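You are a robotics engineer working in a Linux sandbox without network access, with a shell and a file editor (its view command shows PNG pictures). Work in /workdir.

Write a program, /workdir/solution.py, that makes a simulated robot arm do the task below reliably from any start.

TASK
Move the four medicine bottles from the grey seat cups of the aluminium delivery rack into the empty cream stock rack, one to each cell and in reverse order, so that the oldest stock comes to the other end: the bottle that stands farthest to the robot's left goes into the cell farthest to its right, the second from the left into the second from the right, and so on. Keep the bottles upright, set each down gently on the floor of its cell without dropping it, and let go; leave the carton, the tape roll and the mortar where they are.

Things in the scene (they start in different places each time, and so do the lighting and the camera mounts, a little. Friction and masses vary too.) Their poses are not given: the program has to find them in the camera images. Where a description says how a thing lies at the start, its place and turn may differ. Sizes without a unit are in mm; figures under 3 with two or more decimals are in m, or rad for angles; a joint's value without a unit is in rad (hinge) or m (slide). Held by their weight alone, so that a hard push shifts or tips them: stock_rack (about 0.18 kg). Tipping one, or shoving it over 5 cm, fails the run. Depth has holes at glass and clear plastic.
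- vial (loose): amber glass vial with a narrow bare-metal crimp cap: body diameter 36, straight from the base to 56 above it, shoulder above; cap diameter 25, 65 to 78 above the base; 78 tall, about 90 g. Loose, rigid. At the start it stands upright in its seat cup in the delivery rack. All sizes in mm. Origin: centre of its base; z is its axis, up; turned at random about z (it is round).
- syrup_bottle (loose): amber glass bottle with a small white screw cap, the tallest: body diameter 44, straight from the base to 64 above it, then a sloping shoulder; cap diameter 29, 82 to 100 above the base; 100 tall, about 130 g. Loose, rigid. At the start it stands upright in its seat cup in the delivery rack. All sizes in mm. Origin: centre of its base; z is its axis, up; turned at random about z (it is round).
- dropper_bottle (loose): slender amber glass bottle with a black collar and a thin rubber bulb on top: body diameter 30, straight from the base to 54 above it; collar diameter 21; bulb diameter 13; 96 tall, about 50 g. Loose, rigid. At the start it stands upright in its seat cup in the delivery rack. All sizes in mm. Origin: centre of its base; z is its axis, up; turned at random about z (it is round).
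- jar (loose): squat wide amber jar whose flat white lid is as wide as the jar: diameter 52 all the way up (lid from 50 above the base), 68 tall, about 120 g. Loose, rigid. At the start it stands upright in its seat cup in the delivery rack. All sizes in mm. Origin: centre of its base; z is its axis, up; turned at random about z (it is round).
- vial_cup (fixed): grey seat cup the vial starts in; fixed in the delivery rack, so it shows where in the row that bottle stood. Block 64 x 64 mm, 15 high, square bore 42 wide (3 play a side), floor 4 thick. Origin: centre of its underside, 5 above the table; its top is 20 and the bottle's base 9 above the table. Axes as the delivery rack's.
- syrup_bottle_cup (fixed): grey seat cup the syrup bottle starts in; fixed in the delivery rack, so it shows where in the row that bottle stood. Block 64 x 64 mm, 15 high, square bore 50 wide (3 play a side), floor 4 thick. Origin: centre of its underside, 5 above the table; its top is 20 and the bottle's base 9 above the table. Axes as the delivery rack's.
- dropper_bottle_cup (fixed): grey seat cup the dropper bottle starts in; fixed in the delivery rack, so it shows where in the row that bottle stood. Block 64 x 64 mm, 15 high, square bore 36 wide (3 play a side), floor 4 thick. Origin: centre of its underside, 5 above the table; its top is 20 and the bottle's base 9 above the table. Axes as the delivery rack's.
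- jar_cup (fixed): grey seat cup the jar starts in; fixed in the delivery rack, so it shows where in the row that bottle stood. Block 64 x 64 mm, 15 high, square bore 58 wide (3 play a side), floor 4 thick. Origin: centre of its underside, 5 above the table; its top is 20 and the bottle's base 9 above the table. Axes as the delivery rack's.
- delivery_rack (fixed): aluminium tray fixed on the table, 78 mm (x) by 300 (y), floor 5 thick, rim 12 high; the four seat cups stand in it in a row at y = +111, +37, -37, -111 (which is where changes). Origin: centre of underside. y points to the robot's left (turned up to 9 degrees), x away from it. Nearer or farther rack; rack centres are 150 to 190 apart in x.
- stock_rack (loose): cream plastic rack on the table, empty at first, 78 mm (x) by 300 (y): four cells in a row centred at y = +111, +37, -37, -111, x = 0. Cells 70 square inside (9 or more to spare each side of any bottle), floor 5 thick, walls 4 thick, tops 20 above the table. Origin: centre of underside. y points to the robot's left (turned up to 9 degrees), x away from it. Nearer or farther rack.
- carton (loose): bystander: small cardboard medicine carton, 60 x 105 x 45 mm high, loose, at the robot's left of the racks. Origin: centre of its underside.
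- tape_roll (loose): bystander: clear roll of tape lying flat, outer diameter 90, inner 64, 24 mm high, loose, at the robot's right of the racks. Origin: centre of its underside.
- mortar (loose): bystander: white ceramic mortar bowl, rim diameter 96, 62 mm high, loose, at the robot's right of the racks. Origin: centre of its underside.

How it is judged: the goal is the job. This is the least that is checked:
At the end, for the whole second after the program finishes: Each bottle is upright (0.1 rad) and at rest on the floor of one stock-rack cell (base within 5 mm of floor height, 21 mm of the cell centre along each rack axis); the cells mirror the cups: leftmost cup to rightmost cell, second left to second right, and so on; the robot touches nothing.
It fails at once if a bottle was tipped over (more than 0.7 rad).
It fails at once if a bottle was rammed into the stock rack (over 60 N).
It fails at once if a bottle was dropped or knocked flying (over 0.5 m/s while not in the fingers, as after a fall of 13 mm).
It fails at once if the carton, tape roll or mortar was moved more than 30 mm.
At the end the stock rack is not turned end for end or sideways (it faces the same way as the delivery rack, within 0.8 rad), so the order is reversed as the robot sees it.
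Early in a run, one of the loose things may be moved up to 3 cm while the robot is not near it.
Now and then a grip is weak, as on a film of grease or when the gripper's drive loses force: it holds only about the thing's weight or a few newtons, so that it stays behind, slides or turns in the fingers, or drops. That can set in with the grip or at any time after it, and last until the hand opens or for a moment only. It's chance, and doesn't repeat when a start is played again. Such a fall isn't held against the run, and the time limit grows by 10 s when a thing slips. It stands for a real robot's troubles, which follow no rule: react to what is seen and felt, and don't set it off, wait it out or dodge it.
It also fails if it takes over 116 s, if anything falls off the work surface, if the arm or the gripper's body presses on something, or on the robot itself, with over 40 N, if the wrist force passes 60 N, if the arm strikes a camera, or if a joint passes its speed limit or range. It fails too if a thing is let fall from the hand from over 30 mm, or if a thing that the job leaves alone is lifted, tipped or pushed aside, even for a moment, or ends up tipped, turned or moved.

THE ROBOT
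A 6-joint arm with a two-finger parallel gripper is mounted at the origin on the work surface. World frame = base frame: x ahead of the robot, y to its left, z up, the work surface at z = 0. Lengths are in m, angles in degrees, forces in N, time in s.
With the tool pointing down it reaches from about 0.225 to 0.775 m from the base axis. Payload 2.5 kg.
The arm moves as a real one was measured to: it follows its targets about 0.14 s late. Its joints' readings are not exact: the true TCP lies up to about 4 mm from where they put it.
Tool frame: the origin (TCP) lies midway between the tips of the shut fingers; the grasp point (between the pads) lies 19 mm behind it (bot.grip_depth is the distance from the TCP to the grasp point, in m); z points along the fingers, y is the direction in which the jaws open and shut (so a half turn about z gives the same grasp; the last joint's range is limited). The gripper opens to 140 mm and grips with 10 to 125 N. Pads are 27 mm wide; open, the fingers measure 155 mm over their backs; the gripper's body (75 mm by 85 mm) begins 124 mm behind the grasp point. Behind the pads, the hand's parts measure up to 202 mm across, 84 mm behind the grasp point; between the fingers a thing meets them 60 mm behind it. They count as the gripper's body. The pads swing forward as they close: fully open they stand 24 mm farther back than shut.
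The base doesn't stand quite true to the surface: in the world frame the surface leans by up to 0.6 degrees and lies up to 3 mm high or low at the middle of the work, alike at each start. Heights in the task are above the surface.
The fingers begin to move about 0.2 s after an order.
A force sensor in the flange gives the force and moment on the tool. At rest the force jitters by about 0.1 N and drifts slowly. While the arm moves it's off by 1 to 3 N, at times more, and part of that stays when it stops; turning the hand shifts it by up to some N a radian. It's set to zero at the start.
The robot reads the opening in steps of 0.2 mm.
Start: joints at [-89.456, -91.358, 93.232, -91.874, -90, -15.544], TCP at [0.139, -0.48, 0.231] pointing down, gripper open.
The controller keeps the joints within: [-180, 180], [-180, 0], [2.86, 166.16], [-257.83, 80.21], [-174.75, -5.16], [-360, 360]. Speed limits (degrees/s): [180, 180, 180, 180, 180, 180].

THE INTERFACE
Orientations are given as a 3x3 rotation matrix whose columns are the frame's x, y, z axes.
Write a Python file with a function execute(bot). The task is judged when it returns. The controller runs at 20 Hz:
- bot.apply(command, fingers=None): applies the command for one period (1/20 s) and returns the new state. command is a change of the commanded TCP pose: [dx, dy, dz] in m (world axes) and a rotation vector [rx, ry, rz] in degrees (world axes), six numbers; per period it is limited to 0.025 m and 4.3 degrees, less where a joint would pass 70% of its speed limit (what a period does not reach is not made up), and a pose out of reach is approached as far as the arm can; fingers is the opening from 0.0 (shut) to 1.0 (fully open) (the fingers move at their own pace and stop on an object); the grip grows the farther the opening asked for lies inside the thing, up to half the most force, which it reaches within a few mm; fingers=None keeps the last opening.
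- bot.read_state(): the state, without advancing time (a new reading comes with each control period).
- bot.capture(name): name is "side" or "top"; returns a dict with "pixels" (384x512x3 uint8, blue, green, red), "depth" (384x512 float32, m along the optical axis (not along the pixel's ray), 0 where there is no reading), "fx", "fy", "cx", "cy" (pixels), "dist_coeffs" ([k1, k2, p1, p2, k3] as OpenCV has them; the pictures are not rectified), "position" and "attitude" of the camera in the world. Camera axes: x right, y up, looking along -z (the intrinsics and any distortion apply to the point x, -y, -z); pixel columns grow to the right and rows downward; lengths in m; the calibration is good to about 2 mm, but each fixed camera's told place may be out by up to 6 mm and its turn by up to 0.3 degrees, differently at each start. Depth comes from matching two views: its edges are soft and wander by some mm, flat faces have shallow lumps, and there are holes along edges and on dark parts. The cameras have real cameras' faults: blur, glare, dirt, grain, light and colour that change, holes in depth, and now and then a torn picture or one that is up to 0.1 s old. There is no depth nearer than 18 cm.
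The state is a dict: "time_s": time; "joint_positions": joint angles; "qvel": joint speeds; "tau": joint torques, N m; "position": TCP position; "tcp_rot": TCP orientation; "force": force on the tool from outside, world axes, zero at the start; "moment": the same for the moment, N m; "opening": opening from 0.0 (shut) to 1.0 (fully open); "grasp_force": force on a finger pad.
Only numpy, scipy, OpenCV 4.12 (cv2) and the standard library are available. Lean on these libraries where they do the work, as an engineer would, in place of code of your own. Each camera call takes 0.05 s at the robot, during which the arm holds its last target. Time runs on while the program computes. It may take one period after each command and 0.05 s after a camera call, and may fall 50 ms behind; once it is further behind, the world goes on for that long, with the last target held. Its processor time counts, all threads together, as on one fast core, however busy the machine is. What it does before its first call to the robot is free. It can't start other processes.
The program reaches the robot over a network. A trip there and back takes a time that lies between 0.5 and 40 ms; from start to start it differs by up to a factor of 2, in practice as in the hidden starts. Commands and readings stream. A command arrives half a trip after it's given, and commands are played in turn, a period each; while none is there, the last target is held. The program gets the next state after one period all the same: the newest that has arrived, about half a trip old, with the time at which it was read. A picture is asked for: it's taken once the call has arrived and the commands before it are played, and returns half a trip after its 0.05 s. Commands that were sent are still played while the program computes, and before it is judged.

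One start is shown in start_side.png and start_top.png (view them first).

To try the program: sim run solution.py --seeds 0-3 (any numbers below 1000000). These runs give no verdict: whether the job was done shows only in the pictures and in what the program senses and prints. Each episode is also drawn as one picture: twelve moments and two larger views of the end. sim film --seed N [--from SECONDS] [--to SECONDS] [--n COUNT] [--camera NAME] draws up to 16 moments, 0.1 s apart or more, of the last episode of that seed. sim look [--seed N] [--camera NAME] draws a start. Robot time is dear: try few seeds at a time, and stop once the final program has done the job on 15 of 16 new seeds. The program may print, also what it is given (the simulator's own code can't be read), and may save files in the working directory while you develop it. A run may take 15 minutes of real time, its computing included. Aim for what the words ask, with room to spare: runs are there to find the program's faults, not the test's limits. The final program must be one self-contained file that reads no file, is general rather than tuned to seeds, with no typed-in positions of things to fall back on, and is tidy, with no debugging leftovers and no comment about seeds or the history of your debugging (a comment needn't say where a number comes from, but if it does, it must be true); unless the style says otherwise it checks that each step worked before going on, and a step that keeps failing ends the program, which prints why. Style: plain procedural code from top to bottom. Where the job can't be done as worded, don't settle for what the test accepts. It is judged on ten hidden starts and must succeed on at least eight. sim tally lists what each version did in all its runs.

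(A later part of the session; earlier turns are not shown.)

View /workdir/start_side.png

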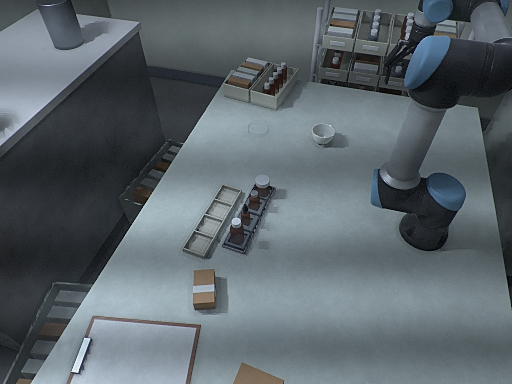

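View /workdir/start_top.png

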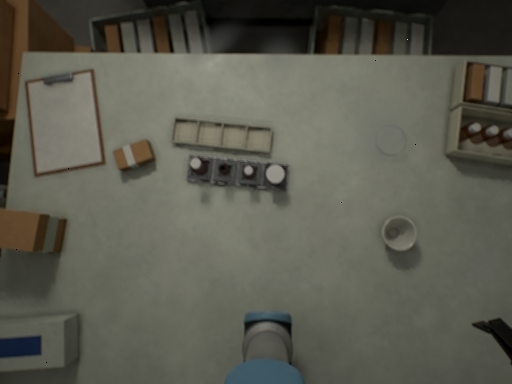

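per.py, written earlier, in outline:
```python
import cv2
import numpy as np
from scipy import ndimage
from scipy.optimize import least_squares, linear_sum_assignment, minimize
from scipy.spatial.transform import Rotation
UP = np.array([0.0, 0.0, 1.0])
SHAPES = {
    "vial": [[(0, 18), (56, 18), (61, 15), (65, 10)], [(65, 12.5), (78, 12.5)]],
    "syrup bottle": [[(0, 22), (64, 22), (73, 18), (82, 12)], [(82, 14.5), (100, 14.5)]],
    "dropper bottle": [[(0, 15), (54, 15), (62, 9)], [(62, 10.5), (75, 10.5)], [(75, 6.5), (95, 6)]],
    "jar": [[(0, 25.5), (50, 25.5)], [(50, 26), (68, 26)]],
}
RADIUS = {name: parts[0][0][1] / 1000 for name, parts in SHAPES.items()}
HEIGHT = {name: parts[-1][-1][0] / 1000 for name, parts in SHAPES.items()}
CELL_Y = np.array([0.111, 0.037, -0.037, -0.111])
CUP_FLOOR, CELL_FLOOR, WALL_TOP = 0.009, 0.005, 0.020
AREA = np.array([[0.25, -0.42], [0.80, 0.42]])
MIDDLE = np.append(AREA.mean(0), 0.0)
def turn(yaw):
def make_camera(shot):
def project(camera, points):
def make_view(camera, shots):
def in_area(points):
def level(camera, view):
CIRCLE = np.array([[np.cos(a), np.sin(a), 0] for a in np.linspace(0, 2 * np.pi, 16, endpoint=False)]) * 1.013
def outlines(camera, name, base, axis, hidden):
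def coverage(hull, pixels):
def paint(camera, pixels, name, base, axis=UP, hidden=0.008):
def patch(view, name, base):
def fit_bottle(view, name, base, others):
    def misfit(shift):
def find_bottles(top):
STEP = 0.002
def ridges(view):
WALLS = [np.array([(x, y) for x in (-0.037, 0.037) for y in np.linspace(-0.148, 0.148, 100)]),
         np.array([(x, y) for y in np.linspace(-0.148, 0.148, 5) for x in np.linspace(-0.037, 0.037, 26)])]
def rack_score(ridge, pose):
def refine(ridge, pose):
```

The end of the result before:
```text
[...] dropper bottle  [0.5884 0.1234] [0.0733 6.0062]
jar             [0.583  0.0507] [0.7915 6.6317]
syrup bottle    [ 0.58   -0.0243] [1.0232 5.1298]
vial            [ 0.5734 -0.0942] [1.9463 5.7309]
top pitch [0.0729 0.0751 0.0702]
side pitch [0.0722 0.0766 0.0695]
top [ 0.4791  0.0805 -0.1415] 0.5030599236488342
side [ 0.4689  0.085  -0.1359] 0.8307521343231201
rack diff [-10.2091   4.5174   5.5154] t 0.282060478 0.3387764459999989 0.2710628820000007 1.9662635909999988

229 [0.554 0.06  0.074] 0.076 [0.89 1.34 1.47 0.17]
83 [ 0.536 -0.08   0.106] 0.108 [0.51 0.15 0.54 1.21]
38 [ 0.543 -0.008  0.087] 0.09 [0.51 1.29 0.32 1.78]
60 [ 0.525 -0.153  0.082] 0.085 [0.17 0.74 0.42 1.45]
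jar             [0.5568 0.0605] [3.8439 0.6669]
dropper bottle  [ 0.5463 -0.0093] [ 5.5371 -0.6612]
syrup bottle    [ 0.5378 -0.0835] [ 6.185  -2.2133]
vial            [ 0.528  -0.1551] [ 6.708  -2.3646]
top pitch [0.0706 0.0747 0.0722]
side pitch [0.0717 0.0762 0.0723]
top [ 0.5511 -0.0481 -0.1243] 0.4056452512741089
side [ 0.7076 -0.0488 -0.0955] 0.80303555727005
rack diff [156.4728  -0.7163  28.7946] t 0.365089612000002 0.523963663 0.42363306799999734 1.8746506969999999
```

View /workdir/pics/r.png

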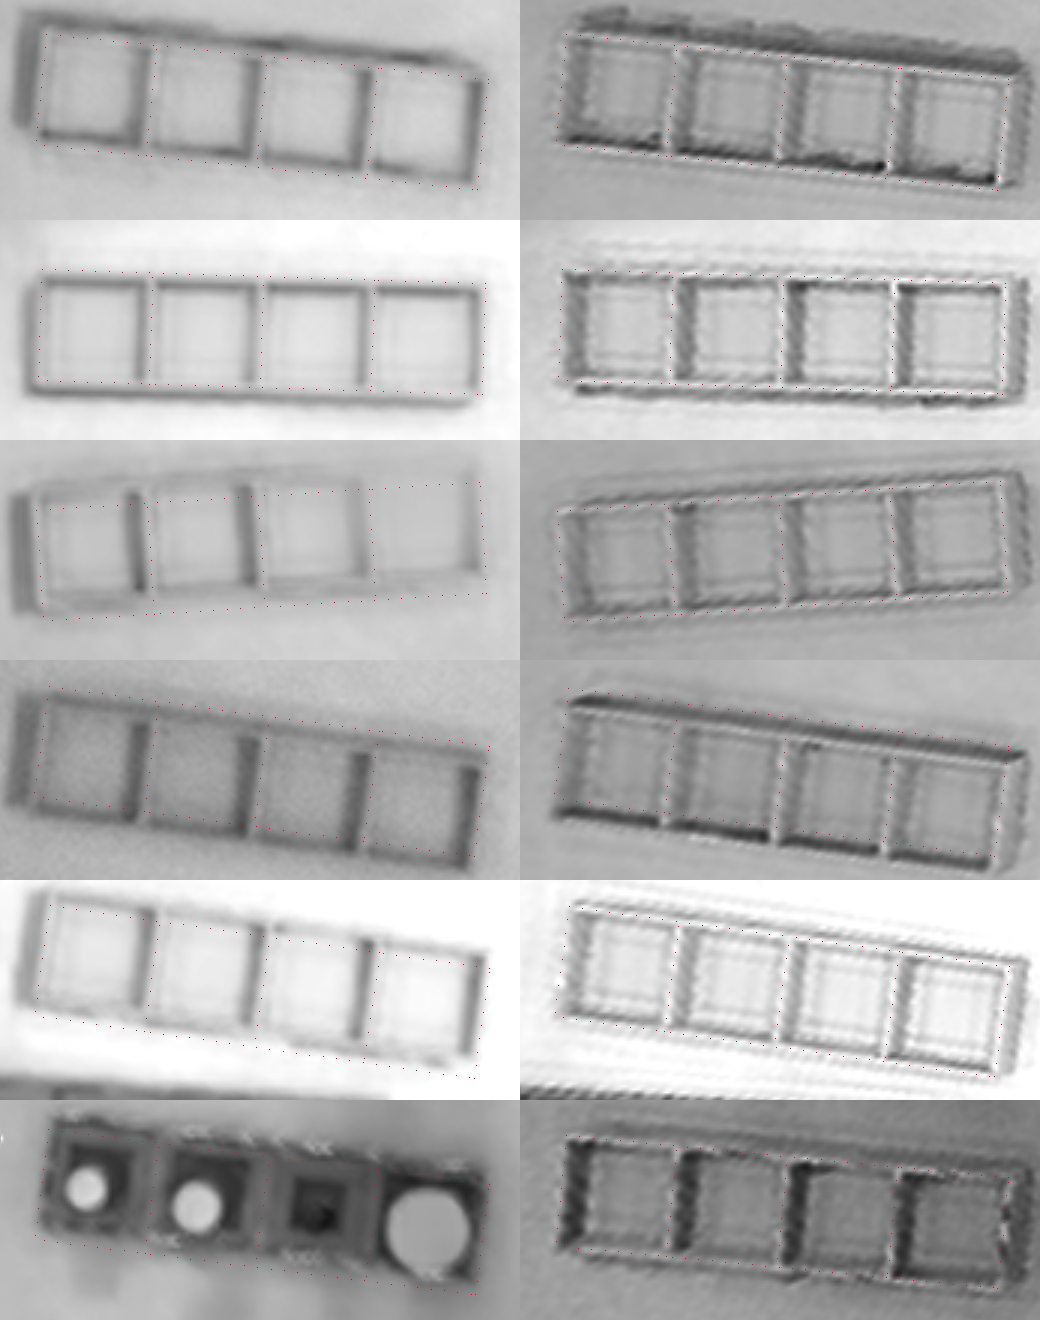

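```bash
cd /workdir; (sed '/print(len(blob)/d' per.py; cat <<'E'

import pickle
def execute(bot):
    LOG=[];SH={}
    st={'s':bot.read_state()}
    cmd={'p':st['s']['position'].copy(),'R':st['s']['tcp_rot'].copy()}
    DOWN=np.array([[0,-1,0],[-1,0,0],[0,0,-1.]])
    tag=['']
    def step(p=None,R=None,f=None):
        p=cmd['p'] if p is None else p; R=cmd['R'] if R is None else R
        st['s']=bot.apply(np.r_[p-cmd['p'],Rotation.from_matrix(R@cmd['R'].T).as_rotvec(degrees=True)],f)
        cmd['p'],cmd['R']=p,R; LOG.append((tag[0],p,st['s'])); return st['s']
    def move(p,yaw,v,f=None,w=6):
        p0,R0=cmd['p'],cmd['R']; rv=Rotation.from_matrix(turn(yaw)@DOWN@R0.T).as_rotvec()
        n=int(max(np.linalg.norm(p-p0)/v*1.5,.5)*20)
        for i in range(1,n+1):
            s=i/n;s=s*s*(3-2*s); step(p0+(p-p0)*s,Rotation.from_rotvec(rv*s).as_matrix()@R0,f)
        for i in range(w): step()
    def snap(n): SH[n]={'state':st['s'],**{k:[bot.capture(k) for i in range(4)] for k in('side','top')}}
    V={};pl=[]
    for k in('top','side'):
        sh=[bot.capture(k) for i in range(5)]; SH['0'+k]=sh
        c=make_camera(sh[0]); pl.append(level(c,make_view(c,sh))); V[k]=make_view(c,sh)
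    pl=np.mean(pl,0); print(step()['time_s'])
    B=find_bottles(V['top']); S=dict(B); print(step()['time_s'])
    for it in range(2):
        for n in S: S[n],_=fit_bottle(V['side'],n,S[n],S)
    off=np.mean([B[n]-S[n] for n in B],0)/2
    B={n:(B[n]+S[n])/2 for n in B}; print(step()['time_s'])
    rack,s=find_rack(ridges(V['side'])[0]); rack[:2]+=off[:2]; print(step()['time_s'],off,rack,s,B)
    SH['info']=(B,rack,off,pl)
    o=sorted(B,key=lambda n:-B[n][1]); d=B[o[0]]-B[o[3]]; yaw=np.arctan2(-d[0],d[1])
    W=lambda p:p+UP*(pl@[p[0]-MIDDLE[0],p[1],1])
    for i,n in enumerate(o):
        b=W(B[n]); g=b+UP*.031; op=(2*RADIUS[n]+.034)/.14
        tag[0]='go%d'%i; move(g+UP*.1,yaw,.4,op)
        tag[0]='down%d'%i; move(g,yaw,.15)
        tag[0]='close%d'%i
        for f in np.linspace(op,(2*RADIUS[n]-.008)/.14,20): step(f=f)
        for j in range(12): step()
        snap('grip%d'%i)
        tag[0]='lift%d'%i; move(g+UP*.023,yaw,.06); snap('lift%d'%i)
        c=W(np.r_[rack[:2],CELL_FLOOR]+turn(rack[2])@[0,CELL_Y[3-i],0])+UP*(.031+.027)
        m=(c[0]+g[0])/2
        tag[0]='carry%d'%i
        move(np.r_[m,g[1],c[2]],yaw,.15,w=0);move(np.r_[m,c[1],c[2]],rack[2],.15); snap('mid%d'%i)
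        move(c,rack[2],.15,w=10); snap('over%d'%i)
        tag[0]='lower%d'%i; f0=step()['force'][2]
        for j in range(50):
            s=step(cmd['p']-UP*.00075)
            if s['force'][2]-f0>4: break
        print(n,'contact',c[2]-s['position'][2],s['opening']*140,s['grasp_force'])
        for j in range(8): step()
        tag[0]='open%d'%i
        for j in range(14): step(f=op)
        tag[0]='up%d'%i; move(cmd['p']+UP*.105,rack[2],.15,w=0)
    move(np.array([.3,-.38,.2]),0,.4); snap('end')
    pickle.dump((LOG,SH),open('data/trial.pkl','wb'))
E
) > trial.py; sim run trial.py --seeds 1
```

```text
seed 1: stopped at 65.82 s: the program stopped with an error, or used up its computing time (65.82 s, 0.53 s of it while the program computed)
  peaks (forces smoothed over 0.04 s; joint_speed as a share of its limit): {'wrist_N': 41.92, 'joint_speed': 0.35}
  printed:
    Traceback (most recent call last):
      File "/workdir/trial.py", line 220, in execute
        pickle.dump((LOG,SH),open('data/trial.pkl','wb'))
        ~~~~~~~~~~~^^^^^^^^^^^^^^^^^^^^^^^^^^^^^^^^^^^^^^
    OSError: [Errno 27] File too large
    0.725
    0.925
    0.975
    1.2667 [-0.00126884  0.00467941  0.        ] [ 0.42164861  0.03047603 -0.03056229] 0.8763772249221802 {'jar': array([ 0.68958251, -0.07534529,  0.009     ]), 'dropper bottle': array([ 0.69937657, -0.1461328 ,  0.009     ]), 'vial': array([ 0.67995108, -0.00128498,  0.009     ]), 'syrup bottle': array([0.6699102 , 0.07159197, 0.009     ])}
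    syrup bottle contact 0.012016110663275105 41.13999999999999 63.93549638458353
    vial contact 0.012644714958627942 32.538 63.43826428426837
    jar contact 0.012742097065067425 49.554999999999986 64.27590807028537
    dropper bottle contact 0.01343235207535562 26.553999999999995 63.10184307745658
seed 1 drawn, picture: /workdir/pics/film_7_1.png
1 run
```

View /workdir/pics/film_7_1.png

```bash
cd /workdir; ls -la data; sim film --seed 1 --from 5 --to 17 --n 12; sim tally
```

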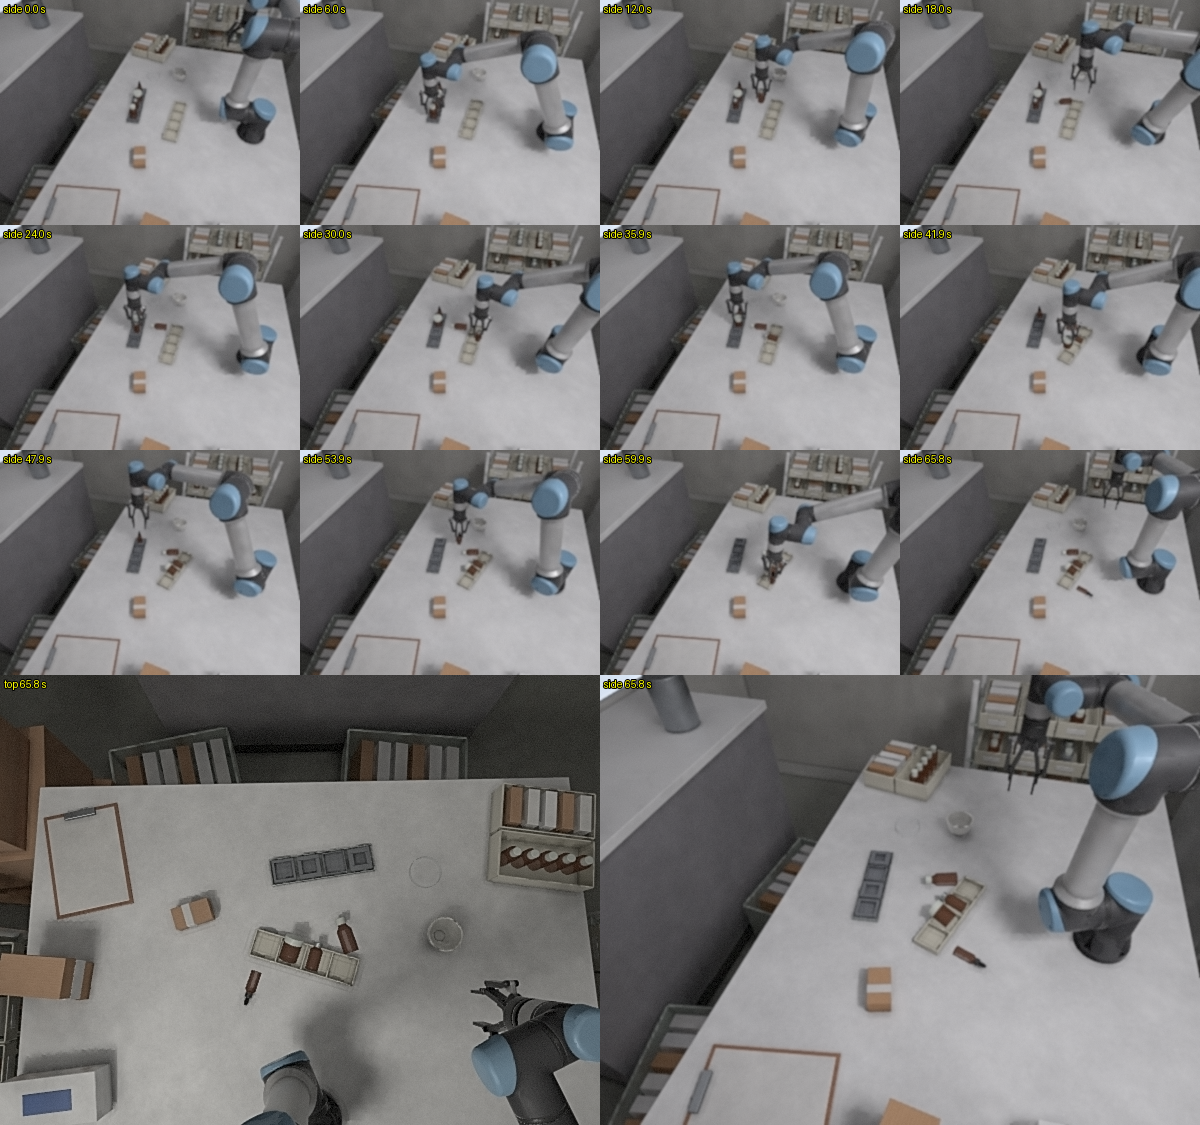

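```text
total 194616
drwxr-xr-x 2 agent agent     4096 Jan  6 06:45 .
drwxr-xr-x 4 agent agent     4096 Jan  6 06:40 ..
-rw-r--r-- 1 agent agent 22026444 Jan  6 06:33 g0_426569.pkl
-rw-r--r-- 1 agent agent 22026444 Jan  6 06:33 g1_402092.pkl
-rw-r--r-- 1 agent agent 22026444 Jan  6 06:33 g2_419538.pkl
-rw-r--r-- 1 agent agent 22026444 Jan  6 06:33 g3_413537.pkl
-rw-r--r-- 1 agent agent 22026444 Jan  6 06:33 g4_412020.pkl
-rw-r--r-- 1 agent agent 22026444 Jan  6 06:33 g5_403158.pkl
-rw-r--r-- 1 agent agent 67108864 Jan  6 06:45 trial.pkl
picture: /workdir/pics/part_0_1.png
version 1, grab.py: 6 runs, on seeds 0-5; peak wrist force 0 N, highest fall 0 mm, largest shift of a thing to be left alone 0 mm
version 2, trial.py: 1 runs, on seeds 1; peak wrist force 42 N, highest fall 10 mm, largest shift of a thing to be left alone 0 mm
The program as it stands hasn't run.
```

```bash
cd /workdir; cat > t2.py <<'E'
from per import *
import pickle
np.set_printoptions(suppress=True,precision=4,linewidth=150)
u=pickle._Unpickler(open('data/trial.pkl','rb'))
try: u.load()
except Exception as e: print(repr(e))
ms=u.metastack+[u.stack]
print([[type(x).__name__ if not isinstance(x,str) else x for x in s][:24] for s in ms[:3]])
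LOG=ms[0][0]; it=ms[1]; SH={it[i]:it[i+1] for i in range(0,len(it)-3,2)}
pickle.dump((LOG,SH),open('data/tr.pk','wb'))
c=make_camera(SH['0side'][0]); level(c,make_view(c,SH['0side']))
ims=[]
for k in SH:
    if k[0]=='0': continue
    v=make_view(c,SH[k]['side']); print(k,SH[k]['state']['time_s'],SH[k]['state']['position'],find_rack(ridges(v)[0]))
    a,b=project(c,SH[k]['state']['position'])[0].astype(int); s=np.s_[b-60:b+30,a-40:a+40]
    z=cv2.applyColorMap(np.clip(v['points'][...,2]/.2*255,0,255).astype(np.uint8),cv2.COLORMAP_TURBO); z[v['hole']]=255
    ims.append(cv2.resize(np.vstack([SH[k]['side'][0]['pixels'][s],z[s]]),None,fx=4,fy=4,interpolation=0))
cv2.imwrite('pics/a.png',np.hstack(ims))
for t,p,s in LOG:
    if t[-1]=='0' and t[:2]!='go': print(t,round(s['time_s'],2),((s['position']-p)*1e3).round(1),s['force'].round(2),s['moment'].round(3),round(s['opening']*140,1),round(s['grasp_force'],1))
E
python3 t2.py
```

View /workdir/pics/part_0_1.png

View /workdir/pics/a.png

```text
EOFError()
[['list', 'dict'], ['0top', 'list', '0side', 'list', 'info', 'tuple', 'grip0', 'dict', 'lift0', 'dict', 'mid0', 'dict', 'over0', 'dict', 'grip1', 'dict'], ['state', 'dict', 'side', 'list', 'top', 'list']]
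Traceback (most recent call last):
  File "/workdir/t2.py", line 15, in <module>
    v=make_view(c,SH[k]['side']); print(k,SH[k]['state']['time_s'],SH[k]['state']['position'],find_rack(ridges(v)[0]))
                  ~~~~~^^^^^^^^
TypeError: tuple indices must be integers or slices, not str
```

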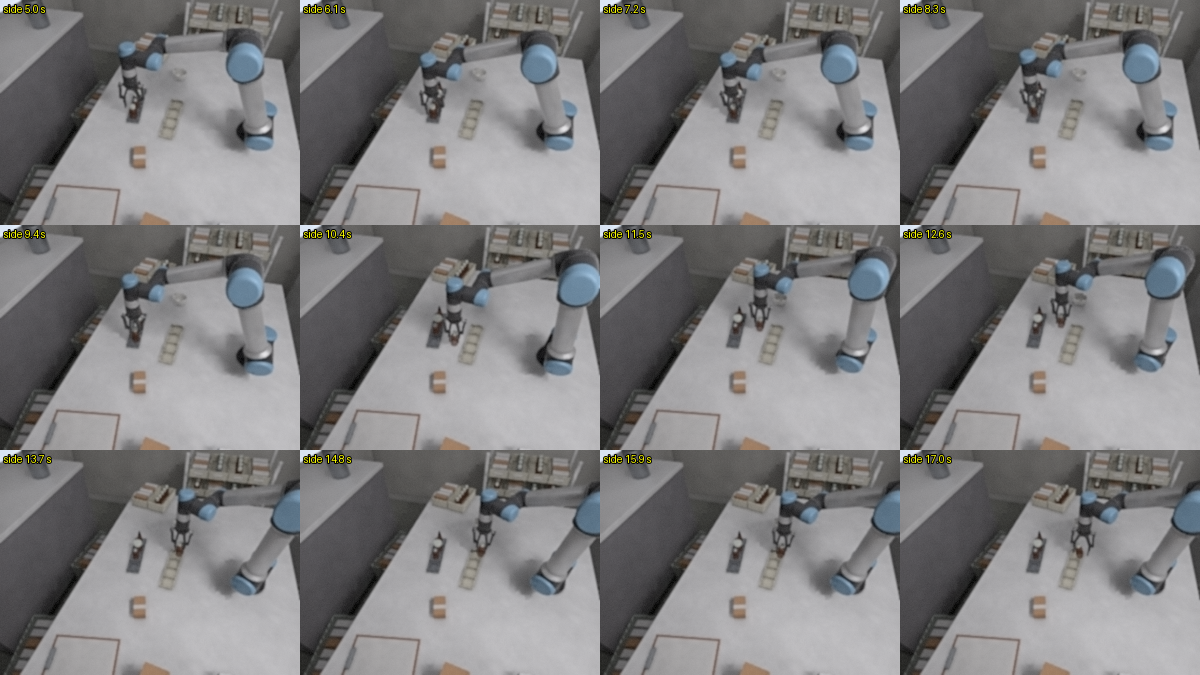

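```text
The path /workdir/pics/a.png does not exist. Please provide a valid path.
```

```bash
cd /workdir; sed -i "s/if k\[0\]=='0': continue/if k[0] in '0i': continue/" t2.py; python3 t2.py
```

View /workdir/pics/a.png

```text
EOFError()
[['list', 'dict'], ['0top', 'list', '0side', 'list', 'info', 'tuple', 'grip0', 'dict', 'lift0', 'dict', 'mid0', 'dict', 'over0', 'dict', 'grip1', 'dict'], ['state', 'dict', 'side', 'list', 'top', 'list']]
grip0 7.3167 [0.6713 0.0718 0.0394] (array([ 0.4457,  0.0159, -0.0262]), np.float64(0.7325214743614197))
lift0 8.6083 [0.6699 0.0716 0.0611] (array([ 0.4458,  0.016 , -0.0258]), np.float64(0.7456291317939758))
mid0 12.1 [ 0.544  -0.0804  0.0629] (array([ 0.4455,  0.0158, -0.03  ]), np.float64(0.8619836568832397))
over0 14.2917 [ 0.4182 -0.0804  0.0629] (array([ 0.4458,  0.0157, -0.0289]), np.float64(0.7403949499130249))
Traceback (most recent call last):
  File "/workdir/t2.py", line 21, in <module>
    if t[-1]=='0' and t[:2]!='go': print(t,round(s['time_s'],2),((s['position']-p)*1e3).round(1),s['force'].round(2),s['moment'].round(3),round(s['opening']*140,1),round(s['grasp_force'],1))
       ~^^^^
IndexError: string index out of range
```

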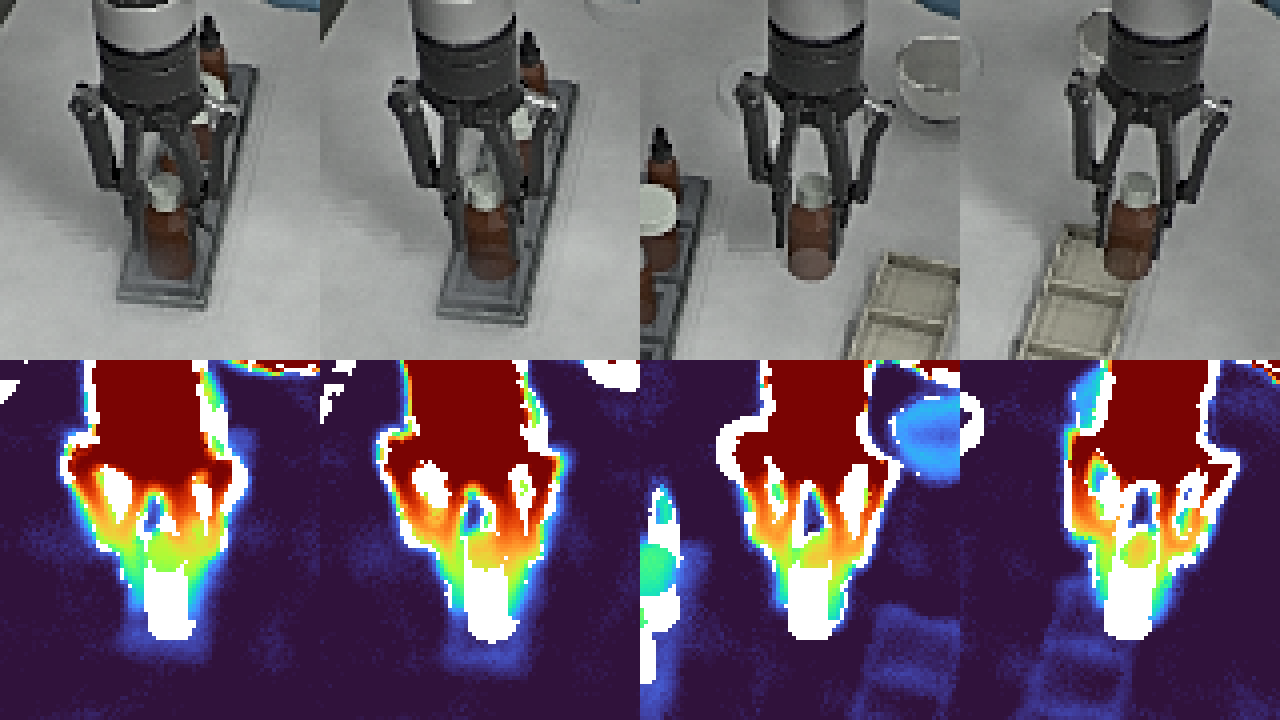

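```bash
cd /workdir; cat > t3.py <<'E'
import pickle,numpy as np
np.set_printoptions(suppress=True,precision=4,linewidth=150)
LOG,SH=pickle.load(open('data/tr.pk','rb'))
for i,(t,p,s) in enumerate(LOG):
    if t[-1:]=='0' and t[:2]!='go' and (t[:3] in('clo','lif','low','ope') or i%4==0) or t[:5] in ('close','lift1','lift2','lift3') and i%5==0: print(t,round(s['time_s'],2),((s['position']-p)*1e3).round(1),s['force'].round(1),s['moment'].round(2),round(s['opening']*140,1),round(s['grasp_force'],1))
E
python3 t3.py
```

```text
down0 4.52 [ 0.  -0.   2.7] [-0.7 -0.3  0. ] [ 0.01 -0.02 -0.01] 78.0 0.0
down0 4.72 [ 0.2 -0.  13.5] [-0.1  0.1  0.8] [ 0.01 -0.01 -0.  ] 78.0 0.0
down0 4.92 [ 0.2 -0.  19.7] [-0.5  0.  -0. ] [-0.   -0.01 -0.  ] 78.0 0.0
down0 5.12 [ 0.1 -0.  19.3] [-0.1  0.   0.7] [-0.   -0.01 -0.  ] 78.0 0.0
down0 5.32 [-0.  -0.  12.2] [-0.5  0.   0.7] [ 0.   -0.01 -0.  ] 78.0 0.0
down0 5.52 [-0.1  0.   1.7] [-0.1 -0.1  0.2] [-0.   -0.01 -0.  ] 78.0 0.0
down0 5.72 [-0.  -0.   0.1] [-0.6  0.1  0.3] [ 0.01 -0.01 -0.01] 78.0 0.0
close0 5.77 [-0. -0.  0.] [-1.   0.1  0.4] [-0.   -0.01 -0.01] 78.0 0.0
close0 5.82 [-0. -0.  0.] [-0.5 -0.   0.3] [-0.   -0.01 -0.01] 78.0 0.0
close0 5.87 [-0. -0.  0.] [-0.1  0.1  0.6] [ 0.01 -0.01 -0.01] 78.0 0.0
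close0 5.92 [-0. -0.  0.] [-0.6 -0.5  0.4] [ 0.   -0.02 -0.01] 78.0 0.0
close0 5.97 [-0. -0. -0.] [-0.9  0.2  0.6] [ 0.   -0.01 -0.01] 78.0 0.0
close0 6.02 [-0.  0. -0.] [-0.5  0.1  0.3] [ 0.   -0.01 -0.  ] 75.9 0.0
close0 6.07 [-0. -0. -0.] [-0.7  0.1  0.3] [-0.01 -0.   -0.01] 73.7 0.0
close0 6.12 [-0. -0.  0.] [-0.7  0.   0.5] [-0.   -0.01 -0.01] 71.4 0.0
close0 6.17 [-0. -0.  0.] [-0.8 -0.4  0.4] [ 0.    0.   -0.01] 69.4 0.0
close0 6.22 [-0. -0.  0.] [-0.7 -0.   0.4] [ 0.   -0.01 -0.02] 67.1 0.0
close0 6.27 [-0. -0.  0.] [-0.9  0.1  0.4] [-0.   -0.02 -0.02] 64.9 0.0
close0 6.32 [-0. -0.  0.] [-0.8 -0.2  0.2] [-0.   -0.01 -0.01] 62.6 0.0
close0 6.37 [-0. -0. -0.] [-0.9 -0.3  0.3] [ 0.01 -0.   -0.01] 60.4 0.0
close0 6.42 [-0.  0. -0.] [-0.7 -0.2  0.5] [ 0.   -0.01 -0.01] 58.2 0.0
close0 6.47 [0. 0. 0.] [-0.7  0.2  0.4] [-0.01 -0.01 -0.01] 56.1 0.0
close0 6.52 [ 0. -0.  0.] [-0.6 -0.2  0.7] [ 0.   -0.06 -0.01] 53.9 0.0
close0 6.57 [0. 0. 0.] [-0.5  0.2  0.4] [ 0.   -0.   -0.01] 51.6 0.0
close0 6.62 [0. 0. 0.] [-0.3 -0.   0.6] [ 0.01 -0.04 -0.01] 49.4 0.0
close0 6.67 [0.3 0.  0.2] [1.5 0.5 2.4] [ 0.18 -0.73  0.  ] 47.3 1.0
close0 6.72 [0.9 0.1 0.6] [3.9 0.9 3.2] [ 0.35 -1.59  0.02] 45.1 2.3
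close0 6.77 [1.3 0.2 0.9] [7.5 1.5 1.6] [ 0.62 -2.92  0.04] 43.2 12.5
close0 6.82 [1.4 0.2 1. ] [6.6 1.9 4.4] [ 0.65 -2.51  0.03] 41.9 41.3
close0 6.87 [1.4 0.2 1.2] [6.3 1.9 5.4] [ 0.63 -2.35  0.03] 41.1 61.4
close0 6.92 [1.4 0.2 1.1] [6.1 1.9 5.2] [ 0.62 -2.34  0.03] 41.1 61.4
close0 6.97 [1.4 0.2 1.1] [6.5 1.8 5.6] [ 0.62 -2.34  0.03] 41.1 61.4
close0 7.02 [1.4 0.2 1.1] [6.5 1.9 5.6] [ 0.62 -2.34  0.03] 41.1 61.4
close0 7.07 [1.4 0.2 1.1] [6.3 2.  5.2] [ 0.63 -2.34  0.04] 41.1 61.4
close0 7.12 [1.4 0.2 1.1] [5.9 1.9 5.4] [ 0.63 -2.36  0.03] 41.1 61.4
close0 7.17 [1.4 0.2 1.1] [6.3 1.6 5.3] [ 0.63 -2.35  0.02] 41.1 61.4
close0 7.22 [1.4 0.2 1.2] [6.4 2.4 5.6] [ 0.62 -2.34  0.02] 41.1 61.4
close0 7.27 [1.4 0.2 1.1] [6.5 1.9 5.4] [ 0.62 -2.34  0.03] 41.1 61.4
close0 7.32 [1.4 0.2 1.1] [6.4 1.7 5.7] [ 0.63 -2.34  0.03] 41.1 61.4
lift0 7.81 [1.4 0.2 0.6] [6.5 2.  5. ] [ 0.62 -2.35  0.03] 41.1 61.4
lift0 7.86 [ 1.3  0.2 -0.8] [7.4 1.6 2.5] [ 0.62 -2.73  0.04] 41.1 61.3
lift0 7.91 [ 1.2  0.2 -2.8] [ 9.6  1.4 -3.4] [ 0.6  -3.64  0.06] 41.1 61.7
lift0 7.96 [ 1.2  0.2 -4.8] [10.2  1.1 -3.5] [ 0.54 -3.81  0.07] 41.1 61.7
lift0 8.01 [ 1.2  0.2 -6.2] [ 9.7  1.5 -3.1] [ 0.53 -3.73  0.08] 41.1 61.7
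lift0 8.06 [ 1.2  0.2 -7.2] [ 8.5  2.1 -2.9] [ 0.51 -3.54  0.06] 41.1 61.8
lift0 8.11 [ 1.1  0.1 -7.6] [ 8.5  1.1 -2.8] [ 0.46 -3.23  0.06] 41.1 61.8
lift0 8.16 [ 0.9  0.1 -7.5] [ 0.3  0.  -0.7] [-0.02  0.02 -0.  ] 41.1 62.4
lift0 8.21 [ 0.1  0.  -7.2] [-0.7  0.5 -2.2] [ 0.02  0.06 -0.  ] 41.1 62.4
lift0 8.26 [-0.   0.  -6.1] [-0.8 -0.4 -1.3] [ 0.02 -0.   -0.01] 41.1 62.4
lift0 8.31 [ 0.   0.  -4.2] [-0.6  0.1 -0.7] [0.02 0.   0.  ] 41.1 62.4
lift0 8.36 [ 0.  -0.  -2.4] [-0.4 -0.6 -1. ] [ 0.01 -0.01 -0.  ] 41.1 62.4
lift0 8.41 [ 0.   0.  -1.2] [-0.3  0.3 -1. ] [ 0.02 -0.02 -0.01] 41.1 62.4
lift0 8.46 [ 0.   0.  -0.6] [-0.6  0.  -1.2] [ 0.03 -0.01 -0.  ] 41.1 62.4
lift0 8.51 [-0.   0.  -0.3] [-0.5 -0.2 -1.1] [ 0.02 -0.01 -0.  ] 41.1 62.4
lift0 8.56 [-0.   0.  -0.2] [-0.6 -0.3 -1.4] [ 0.01 -0.01 -0.01] 41.1 62.4
lift0 8.61 [-0.   0.  -0.1] [-0.5  0.2 -1.2] [ 0.02 -0.01 -0.02] 41.1 62.4
carry0 9.2 [ 4.3 -0.1 -0.2] [ 0.2  0.2 -1. ] [ 0.01 -0.08 -0.  ] 41.1 62.4
carry0 9.4 [13.4 -0.  -0.3] [ 0.3  0.2 -1.7] [ 0.02 -0.08  0.01] 41.1 62.4
carry0 9.6 [19.1 -0.  -0.3] [ 0.3  0.5 -0.6] [ 0.01 -0.06  0.01] 41.1 62.4
carry0 9.8 [20.5 -0.  -0.3] [-0.1 -0.6  0.2] [ 0.01 -0.02 -0.  ] 41.1 62.4
carry0 10.0 [17.6 -0.  -0.2] [ 0.5  0.4 -1.2] [0.01 0.02 0.  ] 41.1 62.4
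carry0 10.2 [10.5  0.  -0.1] [ 0.1  0.  -0.5] [0.02 0.06 0.01] 41.1 62.4
carry0 10.4 [ 1.5  1.9 -0. ] [-0.   0.3 -0.9] [0.05 0.05 0.01] 41.1 62.4
carry0 10.6 [ 0.  10.  -0.1] [ 0.8  0.8 -1.4] [ 0.09 -0.01  0.  ] 41.1 62.4
carry0 10.8 [-0.  16.5 -0.1] [-0.8  1.1 -1.2] [ 0.06 -0.01 -0.  ] 41.1 62.4
carry0 11.0 [ 0.  20.1 -0.1] [-0.4 -0.5 -1. ] [ 0.04 -0.02 -0.01] 41.1 62.4
carry0 11.2 [ 0.1 20.7 -0.1] [-0.9  0.1 -0.6] [ 0.    0.   -0.01] 41.1 62.4
carry0 11.4 [ 0.1 18.3 -0.1] [-0.4 -0.3 -1.4] [-0.02 -0.01 -0.01] 41.1 62.4
carry0 11.6 [ 0.  12.9 -0.1] [-1.5  0.1 -1.2] [-0.04 -0.01 -0.01] 41.1 62.4
carry0 11.8 [-0.   4.6 -0.1] [-1.  -0.5 -1. ] [-0.07 -0.01 -0.01] 41.1 62.4
carry0 12.0 [-0.1  0.3 -0.1] [-0.3 -0.7 -1.3] [ 0.   -0.02 -0.01] 41.1 62.4
carry0 12.64 [ 2.1  0.  -0.1] [-0.6 -0.2 -0.7] [ 0.   -0.05 -0.01] 41.1 62.4
carry0 12.84 [11.3  0.  -0.1] [ 0.7  0.  -0.9] [-0.   -0.09 -0.  ] 41.1 62.4
carry0 13.04 [18.  -0.  -0.1] [-0.3  0.1 -0.4] [ 0.   -0.05 -0.  ] 41.1 62.4
carry0 13.24 [20.5 -0.1  0. ] [ 0.7 -0.  -0.9] [ 0.01 -0.03 -0.  ] 41.1 62.4
carry0 13.44 [18.7 -0.1  0.1] [-1.2 -0.6 -1.4] [ 0.01  0.01 -0.  ] 41.1 62.4
carry0 13.64 [12.6 -0.   0.1] [-0.5 -0.3 -1.4] [0.01 0.06 0.  ] 41.1 62.4
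carry0 13.84 [2.9 0.  0. ] [-1.  -0.2 -1.7] [ 0.01  0.08 -0.01] 41.1 62.4
carry0 14.04 [ 0.1  0.  -0. ] [-0.4 -0.2 -0.8] [ 0.01  0.   -0.  ] 41.1 62.4
carry0 14.24 [-0.1  0.  -0.1] [-0.5  0.2 -1. ] [ 0.01 -0.01 -0.01] 41.1 62.4
lower0 14.78 [-0.1  0.  -0.1] [-0.5 -0.3 -0.7] [ 0.01 -0.01 -0.01] 41.1 62.4
lower0 14.83 [-0.1  0.   0.7] [-0.5 -0.1 -0.9] [-0. -0. -0.] 41.1 62.4
lower0 14.88 [-0.   0.   1.3] [-0.4 -0.  -0.8] [ 0.01 -0.01 -0.  ] 41.1 62.4
lower0 14.93 [-0.   0.   1.7] [-1.1  0.1 -0.6] [ 0.01 -0.01 -0.02] 41.1 62.4
lower0 14.98 [-0.   0.   1.8] [-0.5 -0.2 -0.6] [ 0.   -0.01 -0.01] 41.1 62.4
lower0 15.03 [-0.   0.   1.9] [-0.6 -0.7 -0.6] [-0.   -0.01 -0.01] 41.1 62.4
lower0 15.08 [-0.1  0.   2. ] [-0.7 -0.9 -0.6] [-0.   -0.01 -0.  ] 41.1 62.4
lower0 15.13 [-0.1  0.   2. ] [-0.8 -0.8 -0.3] [-0.01  0.   -0.  ] 41.1 62.4
lower0 15.18 [-0.1  0.   2. ] [-0.8 -0.7 -0.9] [ 0.   -0.01 -0.  ] 41.1 62.4
lower0 15.23 [-0.1  0.   2. ] [-1.  -0.2 -0.8] [ 0.01 -0.   -0.01] 41.1 62.4
lower0 15.28 [-0.1  0.   2. ] [-1.  -0.3 -1.3] [ 0.01 -0.   -0.01] 41.1 62.4
lower0 15.33 [-0.1  0.   2. ] [-0.8 -0.5 -1.2] [ 0.   -0.01 -0.01] 41.1 62.4
lower0 15.38 [-0.1  0.   2. ] [-0.3 -0.8 -0.5] [ 0.01 -0.02 -0.01] 41.1 62.4
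lower0 15.43 [-0.1  0.   2. ] [-0.6 -0.5 -0.1] [-0.01 -0.01 -0.  ] 41.1 62.4
lower0 15.48 [-0.1  0.   2. ] [-0.7 -0.7 -0.5] [-0.01 -0.01 -0.  ] 41.1 62.4
lower0 15.53 [-0.1  0.   2. ] [-0.8 -0.3 -0.9] [ 0.   -0.02 -0.  ] 41.1 62.4
lower0 15.58 [-0.1  0.   2. ] [-1.2 -1.1 -1. ] [ 0.01 -0.   -0.01] 41.1 62.4
lower0 15.63 [-0.1  0.   2. ] [-1.1 -0.7 -1.2] [ 0.01 -0.01 -0.01] 41.1 62.4
lower0 15.68 [-0.1  0.   2. ] [-1.1 -0.  -1. ] [ 0.01 -0.01 -0.01] 41.1 62.4
lower0 15.73 [ 0.1 -0.1  2.2] [-3.5  1.7 15.9] [ 0.44  1.1  -0.05] 41.1 63.9
lower0 15.78 [ 0.6 -0.4  2.1] [-5.7  2.3 26.1] [ 0.71  1.85 -0.05] 41.1 64.9
lower0 15.83 [ 1.  -0.6  2. ] [-6.5  2.9 33.1] [ 0.9   2.32 -0.06] 41.1 65.5
lower0 15.88 [ 1.2 -0.7  2. ] [-7.3  3.1 35.7] [ 0.97  2.51 -0.06] 41.1 65.7
lower0 15.93 [ 1.2 -0.8  1.9] [-8.6  3.7 38.1] [ 1.15  2.98 -0.08] 41.1 65.9
lower0 15.98 [ 1.3 -0.8  1.9] [-7.2  3.2 36.9] [ 0.98  2.52 -0.07] 41.1 65.9
lower0 16.03 [ 1.3 -0.8  1.9] [-8.5  3.2 37.6] [ 1.06  2.78 -0.07] 41.1 65.9
lower0 16.08 [ 1.3 -0.8  1.9] [-8.   3.3 38.1] [ 1.08  2.82 -0.08] 41.1 65.9
lower0 16.13 [ 1.3 -0.8  1.9] [-8.4  3.6 38.2] [ 1.08  2.83 -0.08] 41.1 65.9
open0 16.18 [ 1.3 -0.8  1.9] [-8.1  3.6 38.2] [ 1.09  2.84 -0.07] 41.1 65.9
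open0 16.23 [ 1.3 -0.8  1.9] [-8.3  3.4 38.3] [ 1.08  2.85 -0.07] 41.1 65.9
open0 16.28 [ 1.3 -0.8  1.9] [-8.2  3.2 38. ] [ 1.09  2.86 -0.07] 41.1 65.9
open0 16.33 [ 1.3 -0.8  1.9] [-8.1  3.5 38.3] [ 1.09  2.85 -0.07] 41.1 65.9
open0 16.38 [ 0.9 -0.5  1.2] [-0.7 -0.4 -0.2] [ 0.03 -0.03 -0.02] 49.2 0.0
open0 16.43 [ 0.2 -0.1  0.3] [-1.  -0.4  0.3] [ 0.    0.03 -0.01] 61.5 0.0
open0 16.48 [ 0.  -0.   0.1] [-1.1 -0.7  0.6] [-0.    0.01 -0.  ] 74.1 0.0
open0 16.53 [ 0.  -0.   0.1] [-0.  -0.   0.9] [-0.01 -0.22 -0.  ] 77.8 0.3
open0 16.58 [ 0.1 -0.   0.1] [-0.5 -0.4  0.6] [-0.01 -0.11 -0.01] 78.0 0.2
open0 16.63 [ 0.1 -0.   0.1] [-0.3 -0.3  0.5] [-0.01 -0.13 -0.01] 78.0 0.2
open0 16.68 [ 0.1 -0.   0. ] [-0.5 -0.3  0.7] [-0.01 -0.13 -0.02] 78.0 0.2
open0 16.73 [ 0.1 -0.   0.1] [-0.4 -0.5  0.9] [-0.   -0.12 -0.01] 78.0 0.2
open0 16.78 [ 0.1 -0.   0.1] [-0.9 -0.4  0.7] [-0.   -0.12 -0.01] 78.0 0.2
open0 16.83 [ 0.1 -0.   0.1] [-0.6 -0.4  0.3] [ 0.   -0.13 -0.01] 78.0 0.2
up0 16.88 [ 0.1 -0.  -0.7] [-0.5 -0.7  0.5] [-0.01 -0.13 -0.01] 78.0 0.2
up0 17.08 [ -0.1   0.1 -11.5] [-0.7 -0.7 -1.3] [ 0.01 -0.05 -0.01] 78.0 0.1
up0 17.28 [  0.    0.  -19.7] [-0.  -0.7 -0.9] [ 0.01 -0.04 -0.01] 78.0 0.1
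up0 17.48 [  0.2  -0.1 -21. ] [-0.2 -0.2 -1. ] [ 0.01 -0.04 -0.01] 78.0 0.1
up0 17.68 [  0.2  -0.1 -15.4] [-1.4 -0.3 -0.3] [ 0.03 -0.01 -0.01] 78.0 0.0
close1 20.63 [-0. -0.  0.] [-0.1 -0.1  0. ] [ 0.01 -0.01 -0.  ] 69.9 0.0
close1 20.88 [-0. -0.  0.] [-0.1 -0.1  0. ] [ 0.01 -0.02 -0.  ] 61.3 0.0
close1 21.13 [-0.  0. -0.] [-0.1 -0.1  0.2] [ 0.01 -0.01 -0.  ] 50.3 0.0
close1 21.38 [0.1 0.  0. ] [ 1.1 -0.2  0.5] [ 0.08 -0.49 -0.  ] 39.3 0.7
close1 21.63 [1.1 0.1 0.9] [5.3 1.1 5. ] [ 0.39 -1.87  0.03] 32.7 61.0
close1 21.88 [1.1 0.1 0.9] [5.2 1.4 4.6] [ 0.39 -1.88  0.03] 32.7 61.0
lift1 22.57 [ 1.1  0.1 -1. ] [5.7 1.6 2.3] [ 0.38 -2.22  0.04] 32.7 61.1
lift1 22.82 [ 0.8  0.2 -7.8] [ 6.8  0.7 -2.3] [ 0.35 -2.48  0.04] 32.5 61.4
lift1 23.07 [ 0.1 -0.  -2.3] [-0.4  0.9 -0.3] [ 0.01 -0.02 -0.  ] 32.5 61.8
lift1 23.32 [-0.   0.  -0.1] [-0.3 -0.1 -1.2] [ 0.02 -0.01  0.  ] 32.5 61.8
close2 34.38 [-0. -0.  0.] [-0.2 -0.2  0.8] [-0.   -0.01 -0.  ] 85.1 0.0
close2 34.63 [-0. -0. -0.] [-0.6  0.1  1.1] [-0.01 -0.01 -0.  ] 78.5 0.0
close2 34.88 [-0. -0. -0.] [-0.4  0.1  1.1] [-0.   -0.01 -0.  ] 67.5 0.0
close2 35.13 [ 0.1 -0.   0.1] [-0.8  0.   0.4] [-0.01  0.05 -0.  ] 56.5 0.0
close2 35.38 [ 1.1 -0.1  1.1] [3.8 0.3 7. ] [ 0.16 -1.41  0.  ] 49.7 61.3
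close2 35.63 [ 1.1 -0.1  1.1] [4.1 0.2 6.9] [ 0.16 -1.43  0.02] 49.7 61.3
lift2 36.32 [ 1.1 -0.1  0.6] [3.9 0.3 6.7] [ 0.16 -1.44  0.01] 49.7 61.3
lift2 36.57 [ 0.8  0.3 -7.5] [ 7.4  1.1 -3.6] [ 0.41 -2.77  0.01] 49.6 62.3
lift2 36.82 [-0.   0.  -4.3] [-0.5 -0.2 -2.1] [ 0.01 -0.01 -0.01] 49.6 62.7
lift2 37.07 [-0.1  0.  -0.3] [-0.1 -0.1 -1.3] [ 0.01 -0.02 -0.01] 49.6 62.7
close3 49.37 [-0.  0.  0.] [ 0.1 -0.2  0.4] [ 0.   -0.01 -0.  ] 64.0 0.0
close3 49.62 [-0. -0.  0.] [-0.1 -0.3  0.5] [-0.01 -0.   -0.  ] 61.9 0.0
close3 49.87 [-0. -0. -0.] [-0.2 -0.   0.8] [ 0.   -0.02  0.  ] 50.9 0.0
close3 50.12 [ 0. -0.  0.] [-0.4 -0.7  0.5] [-0.01  0.    0.  ] 39.8 0.0
close3 50.37 [1.  0.1 0.7] [5.9 0.9 2. ] [ 0.3  -2.27  0.03] 29.2 12.1
close3 50.62 [1.1 0.1 0.9] [4.9 0.5 4.6] [ 0.31 -1.99  0.02] 26.6 60.9
close3 50.87 [1.1 0.1 0.9] [5.2 0.9 5. ] [ 0.3  -1.99  0.02] 26.6 60.9
lift3 51.55 [ 0.9  0.3 -5. ] [ 7.8  0.6 -2.4] [ 0.37 -2.92  0.03] 26.6 61.1
lift3 51.8 [ 0.1  0.1 -7.3] [-0.2  0.2 -0.7] [0.   0.03 0.  ] 26.6 61.5
lift3 52.05 [ 0.  -0.  -0.6] [-0.4 -0.2 -0.6] [ 0.01 -0.02 -0.01] 26.6 61.5
```

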